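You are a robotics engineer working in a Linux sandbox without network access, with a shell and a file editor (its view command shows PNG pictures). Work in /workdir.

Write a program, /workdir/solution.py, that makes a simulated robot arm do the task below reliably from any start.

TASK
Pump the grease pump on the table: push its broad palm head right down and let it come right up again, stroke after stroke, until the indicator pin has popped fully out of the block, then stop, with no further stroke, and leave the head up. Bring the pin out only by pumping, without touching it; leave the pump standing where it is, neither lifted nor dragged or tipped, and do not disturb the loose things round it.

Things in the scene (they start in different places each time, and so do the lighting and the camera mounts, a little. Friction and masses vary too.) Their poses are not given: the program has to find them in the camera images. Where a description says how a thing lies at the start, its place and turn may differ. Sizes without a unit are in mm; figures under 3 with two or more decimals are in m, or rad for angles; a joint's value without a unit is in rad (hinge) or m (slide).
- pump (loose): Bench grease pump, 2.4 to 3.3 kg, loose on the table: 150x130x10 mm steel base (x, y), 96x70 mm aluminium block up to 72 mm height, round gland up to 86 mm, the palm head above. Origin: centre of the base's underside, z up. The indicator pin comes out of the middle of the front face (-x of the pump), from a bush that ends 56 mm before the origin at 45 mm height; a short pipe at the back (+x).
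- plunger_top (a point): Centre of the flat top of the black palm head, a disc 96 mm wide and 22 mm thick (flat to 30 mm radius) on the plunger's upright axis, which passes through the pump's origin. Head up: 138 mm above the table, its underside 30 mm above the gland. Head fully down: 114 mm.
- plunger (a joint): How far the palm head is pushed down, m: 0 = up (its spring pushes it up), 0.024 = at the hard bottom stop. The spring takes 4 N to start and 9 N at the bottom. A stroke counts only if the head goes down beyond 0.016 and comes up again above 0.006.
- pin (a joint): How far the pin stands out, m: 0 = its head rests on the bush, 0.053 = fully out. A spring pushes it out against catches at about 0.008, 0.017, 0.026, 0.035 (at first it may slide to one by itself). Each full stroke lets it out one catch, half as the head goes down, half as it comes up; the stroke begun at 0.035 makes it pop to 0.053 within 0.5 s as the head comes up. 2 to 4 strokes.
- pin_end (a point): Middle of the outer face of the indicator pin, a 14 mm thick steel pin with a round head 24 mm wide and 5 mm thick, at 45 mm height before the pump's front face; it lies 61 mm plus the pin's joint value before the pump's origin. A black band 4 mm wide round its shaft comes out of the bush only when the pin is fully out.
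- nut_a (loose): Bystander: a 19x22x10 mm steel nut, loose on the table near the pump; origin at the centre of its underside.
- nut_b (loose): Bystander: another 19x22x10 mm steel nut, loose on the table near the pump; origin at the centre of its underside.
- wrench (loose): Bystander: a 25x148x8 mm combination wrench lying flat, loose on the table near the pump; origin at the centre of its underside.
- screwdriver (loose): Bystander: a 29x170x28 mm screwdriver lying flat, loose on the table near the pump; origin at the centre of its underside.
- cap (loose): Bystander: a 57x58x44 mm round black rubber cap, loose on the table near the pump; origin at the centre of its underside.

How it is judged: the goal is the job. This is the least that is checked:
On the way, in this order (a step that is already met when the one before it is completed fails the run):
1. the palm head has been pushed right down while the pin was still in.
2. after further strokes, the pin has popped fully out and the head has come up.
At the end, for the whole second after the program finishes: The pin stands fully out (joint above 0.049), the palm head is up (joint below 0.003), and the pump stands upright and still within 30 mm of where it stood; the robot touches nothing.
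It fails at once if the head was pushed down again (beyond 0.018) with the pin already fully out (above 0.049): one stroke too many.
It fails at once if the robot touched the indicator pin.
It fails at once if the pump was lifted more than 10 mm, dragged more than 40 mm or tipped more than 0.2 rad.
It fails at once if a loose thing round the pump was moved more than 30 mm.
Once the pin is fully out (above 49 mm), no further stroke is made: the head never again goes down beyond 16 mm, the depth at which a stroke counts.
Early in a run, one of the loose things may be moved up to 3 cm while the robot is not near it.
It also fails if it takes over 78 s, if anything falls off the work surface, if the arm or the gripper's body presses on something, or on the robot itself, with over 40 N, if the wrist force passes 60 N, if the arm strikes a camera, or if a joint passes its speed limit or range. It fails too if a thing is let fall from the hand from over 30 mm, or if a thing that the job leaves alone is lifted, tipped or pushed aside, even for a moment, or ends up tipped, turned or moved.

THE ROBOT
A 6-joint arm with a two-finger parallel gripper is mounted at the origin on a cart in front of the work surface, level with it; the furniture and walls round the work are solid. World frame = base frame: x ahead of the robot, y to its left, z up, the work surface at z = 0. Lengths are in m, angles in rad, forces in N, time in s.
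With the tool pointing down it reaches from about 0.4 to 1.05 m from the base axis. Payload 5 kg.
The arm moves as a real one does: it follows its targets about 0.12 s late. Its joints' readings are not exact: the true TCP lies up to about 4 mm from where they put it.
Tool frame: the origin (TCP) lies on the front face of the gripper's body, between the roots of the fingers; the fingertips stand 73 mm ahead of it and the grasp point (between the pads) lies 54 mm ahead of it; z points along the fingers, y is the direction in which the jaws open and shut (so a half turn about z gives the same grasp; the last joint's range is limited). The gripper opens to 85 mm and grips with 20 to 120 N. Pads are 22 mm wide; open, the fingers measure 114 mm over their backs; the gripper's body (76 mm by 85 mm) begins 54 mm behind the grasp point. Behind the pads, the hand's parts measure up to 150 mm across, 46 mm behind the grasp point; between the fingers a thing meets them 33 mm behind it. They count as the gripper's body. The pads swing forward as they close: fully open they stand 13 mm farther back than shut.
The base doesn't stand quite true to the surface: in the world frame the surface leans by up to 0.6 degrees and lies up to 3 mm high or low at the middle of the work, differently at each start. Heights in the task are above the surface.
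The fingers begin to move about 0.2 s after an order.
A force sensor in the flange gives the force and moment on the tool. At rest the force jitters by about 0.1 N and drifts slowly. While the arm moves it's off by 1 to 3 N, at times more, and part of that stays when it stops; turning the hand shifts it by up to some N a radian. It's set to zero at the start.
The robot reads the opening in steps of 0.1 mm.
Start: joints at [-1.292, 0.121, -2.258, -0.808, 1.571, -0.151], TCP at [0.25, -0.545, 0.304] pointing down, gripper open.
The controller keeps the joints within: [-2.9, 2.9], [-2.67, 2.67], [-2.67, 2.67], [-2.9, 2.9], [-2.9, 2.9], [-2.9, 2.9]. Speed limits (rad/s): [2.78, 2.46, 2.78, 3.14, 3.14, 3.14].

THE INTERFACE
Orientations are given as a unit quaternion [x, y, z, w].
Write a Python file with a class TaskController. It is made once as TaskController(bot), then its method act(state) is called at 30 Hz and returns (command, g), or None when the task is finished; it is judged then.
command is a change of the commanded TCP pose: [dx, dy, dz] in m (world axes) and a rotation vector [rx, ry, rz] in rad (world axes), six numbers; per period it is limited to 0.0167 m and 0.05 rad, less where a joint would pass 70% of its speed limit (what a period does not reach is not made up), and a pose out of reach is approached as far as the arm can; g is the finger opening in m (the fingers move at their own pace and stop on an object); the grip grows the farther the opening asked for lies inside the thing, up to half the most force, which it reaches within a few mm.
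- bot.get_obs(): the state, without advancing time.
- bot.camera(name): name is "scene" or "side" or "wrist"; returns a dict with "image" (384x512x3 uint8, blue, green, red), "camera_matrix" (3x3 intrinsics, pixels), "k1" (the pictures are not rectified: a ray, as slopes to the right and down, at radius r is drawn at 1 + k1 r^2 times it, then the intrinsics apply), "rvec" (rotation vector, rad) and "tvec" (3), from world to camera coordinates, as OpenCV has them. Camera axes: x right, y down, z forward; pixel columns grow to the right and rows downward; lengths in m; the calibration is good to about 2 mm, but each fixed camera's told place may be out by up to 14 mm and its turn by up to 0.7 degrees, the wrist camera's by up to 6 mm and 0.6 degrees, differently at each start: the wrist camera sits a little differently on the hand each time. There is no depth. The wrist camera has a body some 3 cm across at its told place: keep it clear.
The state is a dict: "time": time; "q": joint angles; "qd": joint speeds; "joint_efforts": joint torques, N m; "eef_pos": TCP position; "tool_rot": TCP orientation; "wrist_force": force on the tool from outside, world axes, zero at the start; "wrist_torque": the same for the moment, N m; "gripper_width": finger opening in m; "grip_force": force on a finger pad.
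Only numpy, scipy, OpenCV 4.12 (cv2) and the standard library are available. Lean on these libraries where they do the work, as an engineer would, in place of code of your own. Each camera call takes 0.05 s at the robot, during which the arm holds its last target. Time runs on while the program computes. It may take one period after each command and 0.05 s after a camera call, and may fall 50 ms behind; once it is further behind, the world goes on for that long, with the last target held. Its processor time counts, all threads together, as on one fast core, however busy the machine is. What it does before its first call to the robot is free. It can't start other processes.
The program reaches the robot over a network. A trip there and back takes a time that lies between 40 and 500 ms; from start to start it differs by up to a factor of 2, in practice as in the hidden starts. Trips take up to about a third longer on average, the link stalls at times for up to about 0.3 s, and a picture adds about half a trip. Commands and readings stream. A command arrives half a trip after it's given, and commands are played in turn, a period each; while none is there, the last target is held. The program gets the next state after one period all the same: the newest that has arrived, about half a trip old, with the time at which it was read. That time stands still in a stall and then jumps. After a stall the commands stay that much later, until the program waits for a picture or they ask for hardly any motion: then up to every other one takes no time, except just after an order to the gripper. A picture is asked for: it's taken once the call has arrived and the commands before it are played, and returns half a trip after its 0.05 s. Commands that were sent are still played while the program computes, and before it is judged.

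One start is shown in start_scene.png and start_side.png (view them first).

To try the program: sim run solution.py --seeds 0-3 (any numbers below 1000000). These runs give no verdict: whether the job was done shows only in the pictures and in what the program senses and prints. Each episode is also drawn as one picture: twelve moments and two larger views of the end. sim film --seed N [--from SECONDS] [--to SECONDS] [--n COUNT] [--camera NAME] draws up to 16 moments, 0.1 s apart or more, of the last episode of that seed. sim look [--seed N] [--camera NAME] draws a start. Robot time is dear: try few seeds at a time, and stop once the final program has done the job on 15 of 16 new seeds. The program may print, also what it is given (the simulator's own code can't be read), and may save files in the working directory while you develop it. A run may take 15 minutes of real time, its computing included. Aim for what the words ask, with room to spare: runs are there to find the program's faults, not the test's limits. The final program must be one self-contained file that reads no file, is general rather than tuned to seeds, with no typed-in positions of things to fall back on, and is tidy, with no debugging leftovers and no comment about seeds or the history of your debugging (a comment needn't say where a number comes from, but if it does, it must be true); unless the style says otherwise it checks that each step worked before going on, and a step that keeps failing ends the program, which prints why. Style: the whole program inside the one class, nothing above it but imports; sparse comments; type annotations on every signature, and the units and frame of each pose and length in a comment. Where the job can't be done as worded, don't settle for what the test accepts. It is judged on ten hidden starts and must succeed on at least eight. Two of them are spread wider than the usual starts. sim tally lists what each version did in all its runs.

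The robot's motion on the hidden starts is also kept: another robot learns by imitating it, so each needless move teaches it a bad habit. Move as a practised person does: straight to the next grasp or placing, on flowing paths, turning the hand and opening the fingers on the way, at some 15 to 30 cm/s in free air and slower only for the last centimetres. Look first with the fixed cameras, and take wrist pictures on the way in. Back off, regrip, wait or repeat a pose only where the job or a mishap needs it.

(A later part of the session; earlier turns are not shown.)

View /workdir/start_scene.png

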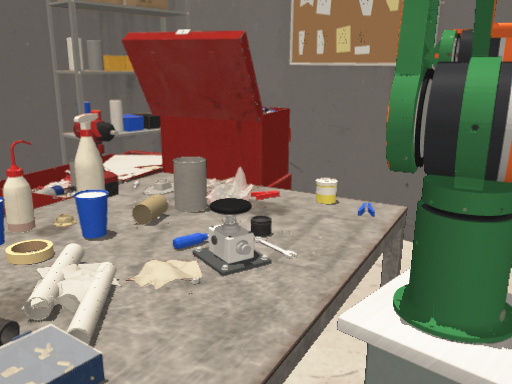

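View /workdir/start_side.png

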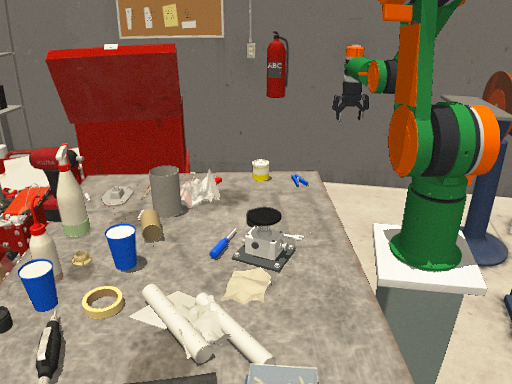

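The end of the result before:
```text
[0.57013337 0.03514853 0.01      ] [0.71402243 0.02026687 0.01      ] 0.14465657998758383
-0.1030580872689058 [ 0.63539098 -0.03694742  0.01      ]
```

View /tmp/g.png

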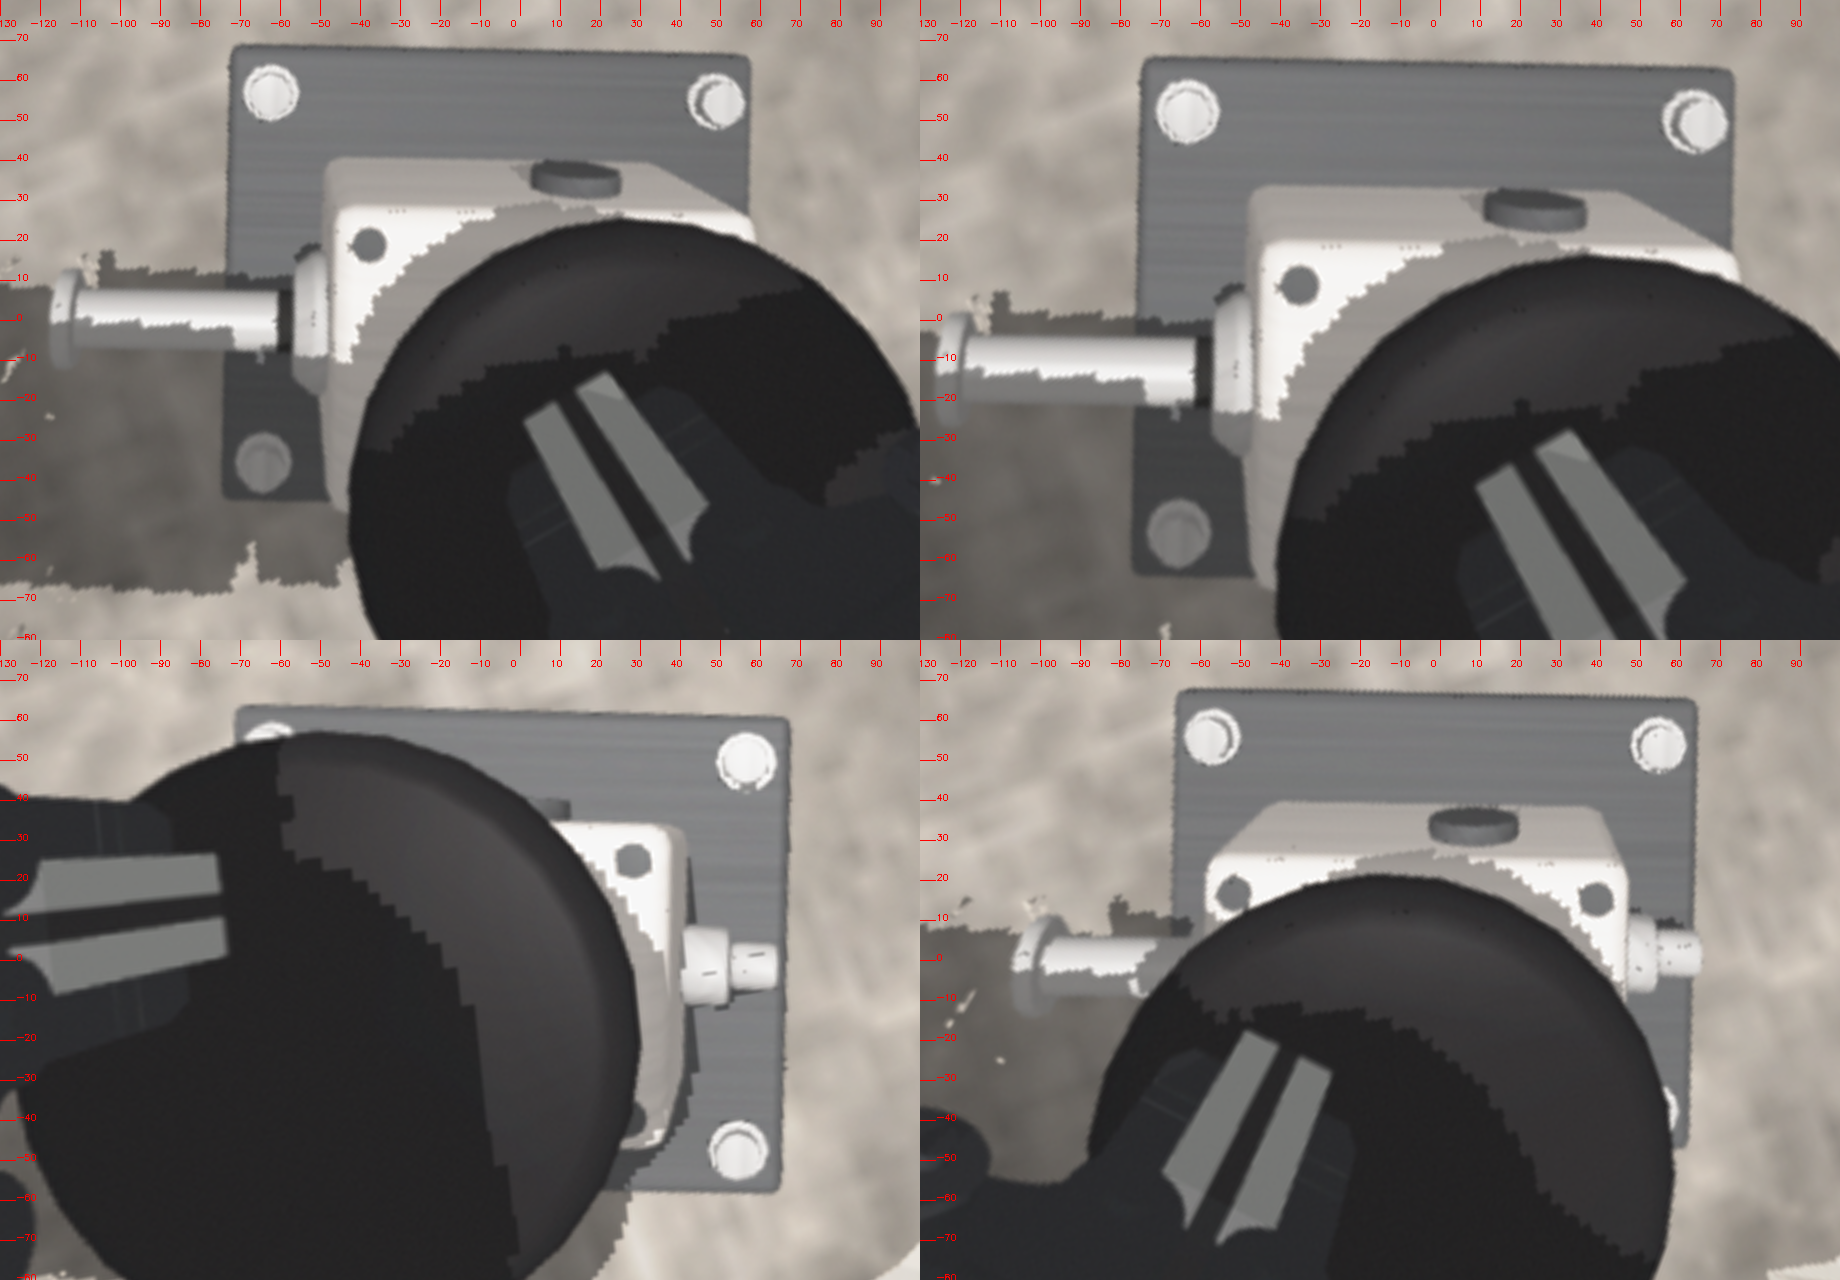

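```bash
cd /workdir; cat > solution.py <<'E'
from collections.abc import Generator, Iterator
from itertools import product
from typing import Any

import cv2
import numpy as np
from scipy.ndimage import maximum_filter
from scipy.optimize import minimize
from scipy.spatial.transform import Rotation


class TaskController:
    """Pumps with the shut fingertips and reads the indicator pin with the wrist camera.

    Units are m, rad, N and s. A pump pose is [x, y, z, yaw] of its origin in the world frame.
    The hand always points down; its yaw is the world bearing of tool +x, the camera's side.
    """

    DT = 1 / 30
    SHUT = 0.002  # finger opening, m
    TIP = 0.073  # fingertips ahead of the TCP, m

    # Pump frame, m.
    HEAD_TOP = 0.138
    HEAD_MID = 0.127
    STROKE = 0.024
    PIN_HEIGHT = 0.045
    BUSH_END = 0.056
    PIN_OUT = 0.053

    # TCP heights in the world frame, m.
    TOUCH_Z = HEAD_TOP + TIP
    HOVER_Z = TOUCH_Z + 0.055
    Z_DOUBT = 0.010

    def __init__(self, bot: Any) -> None:
        self.bot = bot
        self.state: dict = {}
        self.target = np.zeros(3)  # commanded TCP position, world frame, m
        self.yaw = 0.0  # commanded hand yaw, world frame, rad
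        self.turn = Rotation.identity()  # commanded tool orientation, world frame
        self.body = self._body_parts()
        self.script = self._job()

    def act(self, state: dict) -> tuple[np.ndarray, float] | None:
        self.state = state
        try:
            return next(self.script), self.SHUT
        except StopIteration:
            return None
        except RuntimeError as reason:
            print(f"Giving up: {reason}")
            return None

    #JOB

    # ---- Model of the pump ----

    @staticmethod
    def _box(length: float, width: float, z0: float, z1: float) -> np.ndarray:
        """Corners of a box centred on the plunger's axis; pump frame, m."""
        return np.array(list(product((-length / 2, length / 2), (-width / 2, width / 2), (z0, z1))))

    @staticmethod
    def _rod(start: tuple, end: tuple, radius: float) -> np.ndarray:
        """Rim points of a cylinder that runs along one axis of the pump frame, m."""
        across = np.eye(3)[np.equal(start, end)]
        angle = np.linspace(0, 2 * np.pi, 20, endpoint=False)
        rim = radius * np.c_[np.cos(angle), np.sin(angle)] @ across
        return np.vstack([rim + start, rim + end])

    def _body_parts(self) -> list[tuple[np.ndarray, int]]:
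        """Convex parts, base first and head last: (points in the pump frame in m, shade).

        Shade is +1 for a part lighter than its surroundings and -1 for a darker one.
        """
        z = self.PIN_HEIGHT
        parts = [(self._box(0.150, 0.130, 0, 0.010), -1),
                 (self._box(0.095, 0.069, 0.010, 0.072), 1),
                 (self._rod((-0.048, 0, z), (-self.BUSH_END, 0, z), 0.018), 1),
                 (self._rod((0.048, 0, 0.030), (0.059, 0, 0.030), 0.010), 1),
                 (self._rod((0.059, 0, 0.030), (0.072, 0, 0.030), 0.006), 1)]
        for side in (-1, 1):
            parts.append((self._rod((0.014, 0.035 * side, z), (0.014, 0.038 * side, z), 0.011), -1))
            for x in (-0.062, 0.062):
                parts.append((self._rod((x, 0.052 * side, 0.010), (x, 0.052 * side, 0.014), 0.0075), 1))
        head = [self._rod((0, 0, self.HEAD_MID - h), (0, 0, self.HEAD_MID + h), r)
                for r, h in ((0.030, 0.011), (0.042, 0.008), (0.048, 0.002))]
        return parts + [(np.vstack(head), -1)]

    @staticmethod
    def _place(pose: np.ndarray, points: np.ndarray) -> np.ndarray:
        """Pump frame to world frame, m."""
        c, s = np.cos(pose[3]), np.sin(pose[3])
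        return points @ np.array([[c, s, 0], [-s, c, 0], [0, 0, 1]]) + pose[:3]

    # ---- Pictures ----

    def _picture(self, name: str) -> dict:
        """A picture with its log brightness, the slopes of that and the camera's place (world, m)."""
        view = dict(self.bot.camera(name))
        view["rot"] = Rotation.from_rotvec(np.ravel(view["rvec"])).as_matrix()
        view["eye"] = -view["rot"].T @ np.ravel(view["tvec"])
        view["light"] = np.log(view["image"].max(axis=2).astype(np.float32) + 10)
        view["slope"] = self._slope(view["light"], 0.7)
        return view

    @staticmethod
    def _slope(light: np.ndarray, blur: float) -> np.ndarray:
        smooth = cv2.GaussianBlur(light, (0, 0), blur)
        return np.dstack([cv2.Sobel(smooth, -1, *order, scale=blur / 3) for order in ((1, 0), (0, 1))])

    @staticmethod
    def _project(view: dict, points: np.ndarray) -> np.ndarray:
        """World points (m) to pixels."""
        local = (points - view["eye"]) @ view["rot"].T
        ray = local[..., :2] / local[..., 2:]
        ray = ray * (1 + view["k1"] * np.minimum((ray ** 2).sum(-1, keepdims=True), 1.5))
        matrix = np.asarray(view["camera_matrix"])
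        return ray * np.diag(matrix)[:2] + matrix[:2, 2]

    @staticmethod
    def _sample(image: np.ndarray, pixels: np.ndarray) -> np.ndarray:
        grid = pixels.reshape(-1, pixels.shape[-2], 2).astype(np.float32)
        values = cv2.remap(image, grid, None, cv2.INTER_LINEAR, borderMode=cv2.BORDER_REPLICATE)
        return values.reshape(pixels.shape[:-1] + image.shape[2:])

    def _outline(self, view: dict, pose: np.ndarray, parts: list,
                 spacing: float) -> tuple[np.ndarray, np.ndarray, np.ndarray]:
        """Visible outline points (pump frame, m; `spacing` pixels apart), the image direction
        in which the picture should brighten at each, and the index of its part."""
        ranges = [np.linalg.norm(self._place(pose, p.mean(0)) - view["eye"]) for p, _ in parts]
        covered = np.zeros(view["light"].shape, np.uint8)
        found = []
        for index in [*(np.argsort(ranges[1:]) + 1), 0]:
            points, shade = parts[index]
            pixels = self._project(view, self._place(pose, points))
            hull = cv2.convexHull(pixels.astype(np.float32), returnPoints=False).ravel()
            hull = np.append(hull, hull[0])
            sides = np.diff(pixels[hull], axis=0)
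            lengths = np.linalg.norm(sides, axis=1)
            run = np.r_[0, lengths.cumsum()]
            along = np.arange(0, run[-1], spacing)
            k = np.searchsorted(run, along, side="right") - 1
            share = ((along - run[k]) / lengths[k])[:, None]
            edge = points[hull[k]] * (1 - share) + points[hull[k + 1]] * share
            inward = sides[k][:, ::-1] * (-1, 1) / lengths[k, None]
            seen = self._sample(covered, pixels[hull[k]] + sides[k] * share) == 0
            found.append((edge[seen], shade * inward[seen], np.full(seen.sum(), index)))
            cv2.fillConvexPoly(covered, np.rint(pixels[hull]).astype(np.int32), 255)
        return tuple(np.concatenate(column) for column in zip(*found))

    def _agreement(self, slope: np.ndarray, pixels: np.ndarray, normals: np.ndarray) -> np.ndarray:
        """From -1 to 1 at each pixel: how clearly the picture brightens along its normal."""
        slopes = self._sample(slope, pixels)
        size = np.linalg.norm(slopes, axis=-1) + 1e-6
        return ((slopes * normals).sum(-1) / size) ** 3 * size / (size + 0.08)

    # ---- Finding the pump ----

    def _head_candidates(self, view: dict) -> list[tuple[float, np.ndarray]]:
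        """Best dark ovals of the head's size in a fixed camera: (score, centre in the world, m)."""
        grid = np.dstack(np.meshgrid(np.arange(0.3, 1.1, 0.006), np.arange(-0.65, 0.65, 0.008)))
        centres = np.insert(grid, 2, self.HEAD_MID, axis=2)
        rays = centres - view["eye"]
        scale = view["camera_matrix"][0][0] / (rays @ view["rot"][2])
        rise = -rays[..., 2] / np.linalg.norm(rays, axis=-1)
        radii = np.dstack([0.048 * scale, (0.043 * rise + 0.008) * scale])[:, :, None].astype(np.float32)
        middle = self._project(view, centres)[:, :, None].astype(np.float32)
        angle = np.linspace(0, 2 * np.pi, 14, endpoint=False, dtype=np.float32)
        ring = np.c_[np.cos(angle), np.sin(angle)]
        inside = self._sample(view["light"], middle + radii * np.vstack([0.8 * ring, 0.4 * ring[::2]]))
        outside = self._sample(view["light"], middle + (radii + 2.5) * ring)
        score = np.minimum(outside - inside.mean(-1, keepdims=True), 0.7).mean(-1) - 1.5 * inside.std(-1)
        peaks = (score == maximum_filter(score, 15)) & (score > 0.05)
        return sorted(zip(score[peaks], centres[peaks]), key=lambda peak: -peak[0])[:6]

    def _yaw_scores(self, view: dict, origin: np.ndarray, yaws: np.ndarray) -> np.ndarray:
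        """How well the pump at `origin` (world, m) fits a fixed camera's picture at each yaw (rad)."""
        shifts = np.array(list(product(np.arange(-2.0, 2.1), repeat=2)))[:, None]
        scores = []
        for yaw in yaws:
            pose = np.r_[origin, yaw]
            edge, normals, part = self._outline(view, pose, self.body, 1.5)
            pixels = self._project(view, self._place(pose, edge))
            scores.append(self._agreement(view["slope"], pixels + shifts, normals).mean(1).max())
        return np.array(scores)

    def _survey(self) -> np.ndarray | None:
        """Rough pump pose from the two fixed cameras."""
        views = [self._picture(name) for name in ("scene", "side")]
        pairs = []
        for pair in product(*map(self._head_candidates, views)):
            rays = [centre - view["eye"] for view, (_, centre) in zip(views, pair)]
            off_ray = [np.eye(3) - np.outer(ray, ray) / (ray @ ray) for ray in rays]
            lhs = np.vstack(off_ray)
            rhs = np.concatenate([m @ centre for m, (_, centre) in zip(off_ray, pair)])
            xy = np.linalg.lstsq(lhs[:, :2], rhs - lhs[:, 2] * self.HEAD_MID, rcond=None)[0]
            misses = (rhs - lhs @ np.r_[xy, self.HEAD_MID]).reshape(2, 3)
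            if np.linalg.norm(misses, axis=1).max() < 0.04:
                pairs.append((pair[0][0] + pair[1][0], np.r_[xy, 0], misses))
        yaws = np.linspace(-np.pi, np.pi, 48, endpoint=False)
        for hs, origin, misses in sorted(pairs, key=lambda pair: -pair[0])[:4]:
            # Each camera is judged on its own ray, which cancels most of its mounting error.
            each = [self._yaw_scores(v, origin + miss, yaws) for v, miss in zip(views, misses)]
            scores = np.mean(each, axis=0)
            self.dbg = (views, origin, misses, each, hs, len(pairs))
            if scores.max() > 0.2:
                return np.r_[origin, yaws[scores.argmax()]]
        return None
E
cat > tfix.py <<'E'
import pickle,glob,cv2,numpy as np,time,sys
from solution import TaskController
cal=pickle.load(open(sorted(glob.glob('data/p_*'))[1],'rb'))
class B:
    def camera(s,n): return dict(cal[n],image=cv2.imread(f'looks/{n}_{s.k}.png'))
b=B(); c=TaskController(b); tiles=[]
for k in range(int(sys.argv[1]),int(sys.argv[2])):
    b.k=k; t=time.process_time(); p=c._survey(); t=time.process_time()-t
    if p is None: print(k,None); continue
    views,o,m,each,hs,n=c.dbg; s=np.mean(each,0); i=s.argmax(); d=np.abs((np.arange(len(s))-i+len(s)//2)%len(s)-len(s)//2)
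    print(k,p.round(3),'head %.2f'%hs,n,'miss %.3f'%np.linalg.norm(m,axis=1).max(),[int(e.argmax()) for e in each],'best %.3f flip %.3f other %.3f'%(s[i],s[d>=len(s)//2-2].max(),s[(d>3)&(d<len(s)//2-3)].max()),'%.2fs'%t)
    for v,mm in zip(views,m):
        pose=p+np.r_[mm,0]; e,nn,_=c._outline(v,pose,c.body,1.5); uv=c._project(v,c._place(pose,e)); u0=(c._project(v,pose[:3]+[0,0,.06])-40).astype(int)
        im=cv2.resize(v['image'][u0[1]:u0[1]+80,u0[0]:u0[0]+80],None,fx=3,fy=3,interpolation=cv2.INTER_CUBIC)
        for q in ((uv-u0+.5)*3).astype(int): cv2.circle(im,tuple(map(int,q)),0,(0,255,0),-1)
        cv2.putText(im,str(k),(2,14),0,.5,(0,255,255)); tiles.append(im)
while len(tiles)%8: tiles.append(tiles[0]*0)
cv2.imwrite('/tmp/f.png',np.vstack([np.hstack(tiles[i:i+8]) for i in range(0,min(len(tiles),40),8)]))
E
sed -i 's/^    #JOB/    def _job(self): yield/' solution.py; OMP_NUM_THREADS=1 OPENBLAS_NUM_THREADS=1 python3 tfix.py 0 40
```

View /tmp/f.png

```text
0 [ 0.618 -0.024  0.    -0.131] head 1.03 6 miss 0.011 [23, 23] best 0.522 flip 0.453 other 0.322 0.29s
1 [ 0.561 -0.065  0.    -3.011] head 1.00 3 miss 0.027 [1, 1] best 0.461 flip 0.411 other 0.349 0.36s
2 [ 0.551 -0.211  0.     2.618] head 0.83 5 miss 0.004 [44, 44] best 0.537 flip 0.473 other 0.360 0.35s
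3 [ 0.513 -0.249  0.     0.916] head 0.81 4 miss 0.020 [31, 31] best 0.426 flip 0.376 other 0.322 0.35s
4 [ 0.581 -0.076  0.     1.702] head 1.06 4 miss 0.025 [37, 37] best 0.486 flip 0.439 other 0.302 0.35s
5 [ 0.611  0.021  0.    -1.833] head 0.65 1 miss 0.030 [23, 10] best 0.259 flip 0.236 other 0.188 0.37s
6 [ 0.641 -0.179  0.    -1.047] head 0.92 3 miss 0.029 [16, 16] best 0.490 flip 0.462 other 0.276 0.35s
7 [ 0.561 -0.008  0.     2.225] head 0.71 3 miss 0.023 [3, 41] best 0.265 flip 0.217 other 0.208 0.36s
8 [0.468 0.118 0.    0.   ] head 0.87 3 miss 0.012 [23, 24] best 0.407 flip 0.350 other 0.243 0.38s
9 [ 0.529 -0.012  0.     0.   ] head 0.72 2 miss 0.015 [25, 24] best 0.459 flip 0.400 other 0.300 0.37s
10 [ 0.574 -0.166  0.     0.131] head 0.98 7 miss 0.024 [25, 25] best 0.480 flip 0.433 other 0.329 0.35s
11 [ 0.555 -0.191  0.    -1.963] head 1.11 2 miss 0.024 [9, 9] best 0.492 flip 0.456 other 0.325 0.36s
12 [ 0.613  0.043  0.    -2.749] head 0.82 4 miss 0.002 [4, 3] best 0.491 flip 0.411 other 0.285 0.38s
13 [ 0.558 -0.067  0.     3.011] head 0.91 4 miss 0.012 [46, 47] best 0.491 flip 0.424 other 0.333 0.36s
14 [ 0.485 -0.012  0.     1.44 ] head 0.97 4 miss 0.024 [35, 11] best 0.504 flip 0.471 other 0.302 0.38s
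15 [ 0.497 -0.039  0.     0.654] head 0.67 3 miss 0.021 [28, 29] best 0.491 flip 0.435 other 0.337 0.38s
16 [ 0.496 -0.016  0.     0.   ] head 0.70 4 miss 0.018 [24, 24] best 0.483 flip 0.414 other 0.301 0.38s
17 [ 0.52  -0.273  0.     1.571] head 1.05 2 miss 0.016 [36, 13] best 0.411 flip 0.389 other 0.282 0.35s
18 [ 0.498  0.036  0.    -0.654] head 1.02 1 miss 0.025 [42, 19] best 0.427 flip 0.403 other 0.307 0.37s
19 [ 0.587  0.038  0.    -0.262] head 0.90 6 miss 0.017 [22, 22] best 0.484 flip 0.428 other 0.309 0.38s
20 [ 0.552 -0.139  0.     0.   ] head 0.94 5 miss 0.008 [24, 24] best 0.538 flip 0.485 other 0.385 0.35s
21 [ 0.628 -0.179  0.    -3.142] head 0.69 5 miss 0.017 [0, 37] best 0.204 flip 0.167 other 0.191 0.37s
22 [ 0.505 -0.049  0.     0.524] head 1.16 4 miss 0.032 [27, 28] best 0.447 flip 0.395 other 0.335 0.38s
23 [0.615 0.081 0.    0.   ] head 1.14 7 miss 0.023 [24, 24] best 0.545 flip 0.493 other 0.320 0.37s
24 [ 0.628 -0.003  0.    -1.44 ] head 0.72 2 miss 0.023 [12, 37] best 0.458 flip 0.443 other 0.310 0.36s
25 None
26 [ 0.515 -0.033  0.    -1.44 ] head 0.82 4 miss 0.015 [13, 13] best 0.468 flip 0.428 other 0.300 0.29s
27 [ 0.545 -0.208  0.     1.702] head 0.89 4 miss 0.002 [37, 14] best 0.424 flip 0.413 other 0.287 0.26s
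28 [ 0.522  0.086  0.    -1.047] head 1.02 3 miss 0.013 [16, 40] best 0.459 flip 0.447 other 0.285 0.32s
29 [ 0.541 -0.107  0.    -2.356] head 0.87 3 miss 0.024 [6, 6] best 0.529 flip 0.457 other 0.323 0.32s
30 [ 0.638 -0.091  0.    -1.309] head 0.86 7 miss 0.023 [13, 38] best 0.445 flip 0.442 other 0.334 0.33s
31 None
32 [ 0.474 -0.052  0.     2.88 ] head 1.06 4 miss 0.015 [46, 46] best 0.453 flip 0.394 other 0.304 0.27s
33 [ 0.643  0.011  0.    -2.094] head 1.15 3 miss 0.017 [8, 8] best 0.469 flip 0.443 other 0.307 0.26s
34 [ 0.608  0.035  0.    -3.011] head 1.18 2 miss 0.012 [0, 1] best 0.498 flip 0.442 other 0.314 0.26s
35 [ 0.579 -0.135  0.    -1.178] head 0.95 4 miss 0.007 [15, 15] best 0.411 flip 0.395 other 0.286 0.25s
36 [ 0.502 -0.189  0.     3.011] head 1.01 2 miss 0.006 [47, 47] best 0.476 flip 0.410 other 0.340 0.25s
37 [ 0.481  0.097  0.    -2.356] head 1.07 3 miss 0.013 [6, 7] best 0.376 flip 0.335 other 0.247 0.27s
38 [ 0.649 -0.132  0.    -1.44 ] head 0.72 4 miss 0.023 [12, 13] best 0.420 flip 0.359 other 0.234 0.25s
39 [ 0.57  -0.113  0.    -1.571] head 1.16 5 miss 0.011 [12, 12] best 0.505 flip 0.454 other 0.283 0.25s
```

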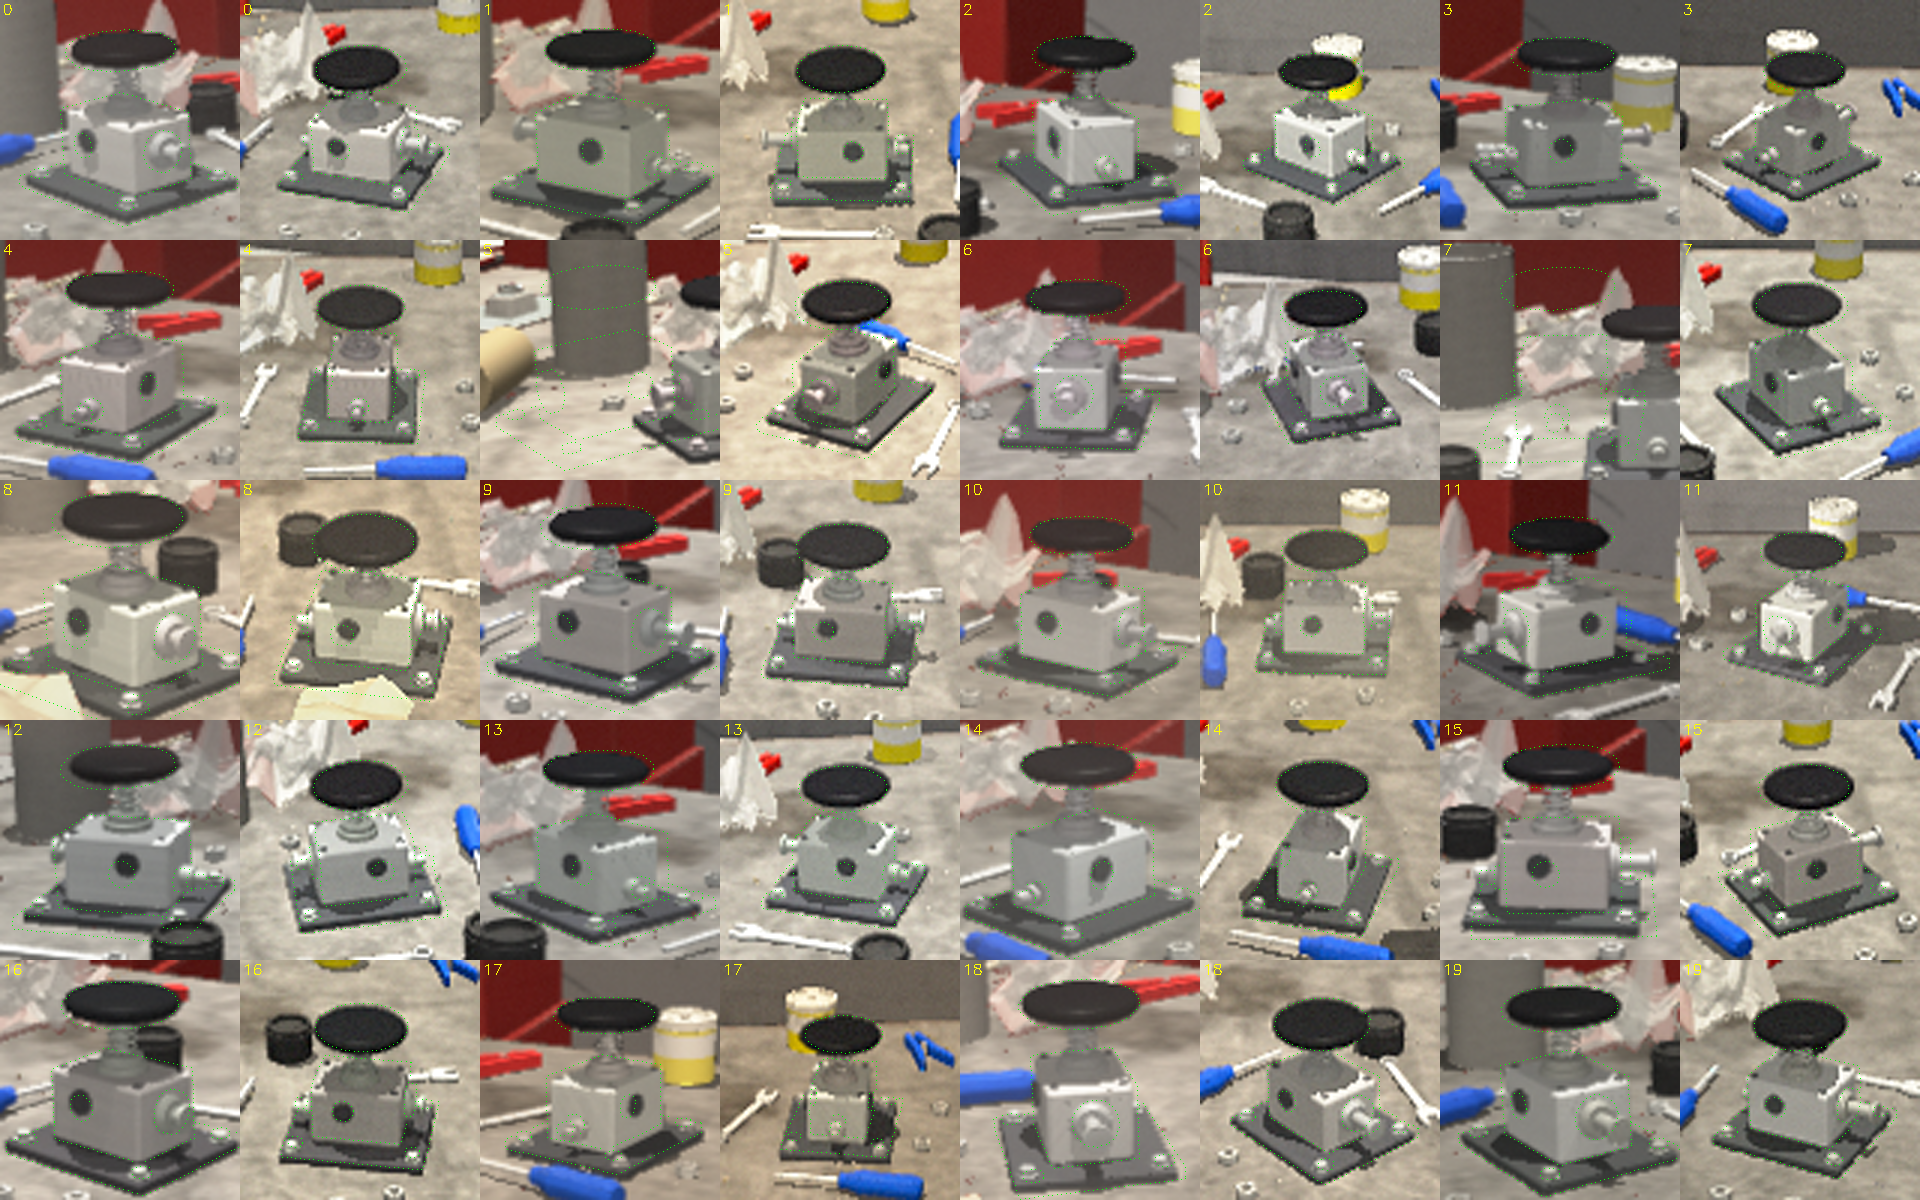

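```bash
cd /workdir; python3 - <<'E'
s=open('solution.py').read()
a=s.index("        shifts = np.array(list(product(np.arange(-2.0")
b=s.index("    def _survey")
s=s[:a]+'''        shifts = np.array(list(product(np.arange(-2.0, 2.1), repeat=2)))[:, None]
        scores = []
        for yaw in yaws:
            pose = np.r_[origin, yaw]
            edge, normals, _ = self._outline(view, pose, self.body, 1.5)
            pixels = self._project(view, self._place(pose, edge))
            fits = self._agreement(view["slope"], pixels + shifts, normals).mean(1)
            # The dark plug on each side sits toward the back, which tells back from front.
            sight = view["eye"] - origin
            facing = sight @ (-np.sin(yaw), np.cos(yaw), 0) / np.linalg.norm(sight)
            spots = np.array([(x, np.copysign(0.037, facing), self.PIN_HEIGHT) for x in (-0.014, 0.014)])
            pixels = self._project(view, self._place(pose, spots)) + shifts[fits.argmax()]
            bare, plug = self._sample(view["light"], pixels)
            scores.append(fits.max() + 0.2 * min(abs(facing), 0.4) * np.clip(bare - plug, -0.7, 0.7))
        return np.array(scores)

'''+s[b:]
s=s.replace(".max() < 0.04:",".max() < 0.06:").replace("if scores.max() > 0.2:","if scores.max() > 0.3:")
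open('solution.py','w').write(s)
E
OMP_NUM_THREADS=1 OPENBLAS_NUM_THREADS=1 python3 tfix.py 0 40;  python3 tfix.py 20 40 >/dev/null
```

View /tmp/f.png

```text
0 [ 0.618 -0.024  0.    -0.131] head 1.03 9 miss 0.011 [23, 23] best 0.578 flip 0.397 other 0.336 0.35s
1 [ 0.561 -0.065  0.    -3.011] head 1.00 5 miss 0.027 [1, 1] best 0.517 flip 0.355 other 0.405 0.34s
2 [ 0.551 -0.211  0.     2.618] head 0.83 10 miss 0.004 [44, 44] best 0.590 flip 0.430 other 0.362 0.32s
3 [ 0.513 -0.249  0.     0.916] head 0.81 9 miss 0.020 [31, 31] best 0.482 flip 0.320 other 0.319 0.31s
4 [ 0.581 -0.076  0.     1.702] head 1.06 7 miss 0.025 [37, 37] best 0.520 flip 0.407 other 0.301 0.37s
5 None
6 [ 0.641 -0.179  0.    -1.047] head 0.92 5 miss 0.029 [16, 16] best 0.510 flip 0.442 other 0.280 0.39s
7 [ 0.538 -0.058  0.     2.225] head 0.68 6 miss 0.029 [41, 41] best 0.459 flip 0.353 other 0.288 0.64s
8 [0.468 0.118 0.    0.   ] head 0.87 5 miss 0.012 [23, 24] best 0.463 flip 0.294 other 0.244 0.38s
9 [ 0.529 -0.012  0.     0.   ] head 0.72 5 miss 0.015 [25, 24] best 0.512 flip 0.347 other 0.296 0.65s
10 [ 0.574 -0.166  0.     0.131] head 0.98 12 miss 0.024 [25, 25] best 0.526 flip 0.386 other 0.335 0.36s
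11 [ 0.555 -0.191  0.    -1.963] head 1.11 5 miss 0.024 [9, 9] best 0.543 flip 0.404 other 0.340 0.36s
12 [ 0.613  0.043  0.    -2.749] head 0.82 7 miss 0.002 [4, 3] best 0.547 flip 0.355 other 0.288 0.39s
13 [ 0.558 -0.067  0.     3.011] head 0.91 10 miss 0.012 [46, 47] best 0.547 flip 0.368 other 0.346 0.37s
14 [ 0.485 -0.012  0.     1.44 ] head 0.97 6 miss 0.024 [35, 35] best 0.549 flip 0.426 other 0.315 0.39s
15 [ 0.497 -0.039  0.     0.654] head 0.67 6 miss 0.021 [28, 29] best 0.547 flip 0.379 other 0.338 0.38s
16 [ 0.496 -0.016  0.     0.   ] head 0.70 6 miss 0.018 [24, 24] best 0.539 flip 0.358 other 0.301 0.65s
17 [ 0.52  -0.273  0.     1.571] head 1.05 5 miss 0.016 [36, 13] best 0.435 flip 0.361 other 0.314 0.39s
18 [ 0.498  0.036  0.    -0.654] head 1.02 2 miss 0.025 [42, 19] best 0.462 flip 0.368 other 0.303 0.40s
19 [ 0.587  0.038  0.    -0.262] head 0.90 7 miss 0.017 [22, 22] best 0.540 flip 0.372 other 0.315 0.39s
20 [ 0.552 -0.139  0.     0.   ] head 0.94 8 miss 0.008 [24, 24] best 0.594 flip 0.429 other 0.394 0.37s
21 [ 0.605 -0.102  0.    -3.011] head 0.81 7 miss 0.041 [0, 1] best 0.494 flip 0.378 other 0.357 0.37s
22 [ 0.505 -0.049  0.     0.524] head 1.16 10 miss 0.032 [27, 28] best 0.494 flip 0.346 other 0.340 0.39s
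23 [0.615 0.081 0.    0.   ] head 1.14 9 miss 0.023 [24, 24] best 0.601 flip 0.437 other 0.348 0.39s
24 [ 0.628 -0.003  0.    -1.44 ] head 0.72 3 miss 0.023 [12, 13] best 0.497 flip 0.423 other 0.328 0.38s
25 [ 0.486 -0.243  0.     3.011] head 0.98 3 miss 0.045 [47, 0] best 0.518 flip 0.354 other 0.349 0.37s
26 [ 0.515 -0.033  0.    -1.44 ] head 0.82 8 miss 0.015 [13, 13] best 0.497 flip 0.400 other 0.289 0.39s
27 [ 0.545 -0.208  0.     1.702] head 0.89 7 miss 0.002 [37, 14] best 0.451 flip 0.390 other 0.288 0.38s
28 [0.522 0.086 0.    2.094] head 1.02 4 miss 0.013 [40, 40] best 0.470 flip 0.436 other 0.290 0.40s
29 [ 0.541 -0.107  0.    -2.356] head 0.87 7 miss 0.024 [6, 6] best 0.585 flip 0.401 other 0.330 0.38s
30 [ 0.638 -0.091  0.    -1.309] head 0.86 9 miss 0.023 [13, 38] best 0.473 flip 0.414 other 0.339 0.37s
31 [ 0.458 -0.13   0.     0.785] head 0.72 5 miss 0.043 [29, 31] best 0.457 flip 0.310 other 0.320 0.38s
32 [ 0.474 -0.052  0.     2.88 ] head 1.06 8 miss 0.015 [46, 46] best 0.509 flip 0.344 other 0.312 0.38s
33 [ 0.643  0.011  0.    -2.094] head 1.15 4 miss 0.017 [8, 8] best 0.516 flip 0.395 other 0.306 0.37s
34 [ 0.608  0.035  0.    -3.011] head 1.18 3 miss 0.012 [0, 1] best 0.550 flip 0.400 other 0.323 0.39s
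35 [ 0.579 -0.135  0.     1.963] head 0.95 10 miss 0.007 [39, 15] best 0.416 flip 0.390 other 0.285 0.38s
36 [ 0.502 -0.189  0.     3.011] head 1.01 4 miss 0.006 [47, 47] best 0.531 flip 0.355 other 0.345 0.38s
37 [ 0.481  0.097  0.    -2.356] head 1.07 3 miss 0.013 [6, 7] best 0.432 flip 0.279 other 0.252 0.41s
38 [ 0.649 -0.132  0.    -1.44 ] head 0.72 6 miss 0.023 [12, 13] best 0.455 flip 0.334 other 0.249 0.38s
39 [ 0.57  -0.113  0.    -1.571] head 1.16 8 miss 0.011 [12, 12] best 0.542 flip 0.417 other 0.292 0.38s
```

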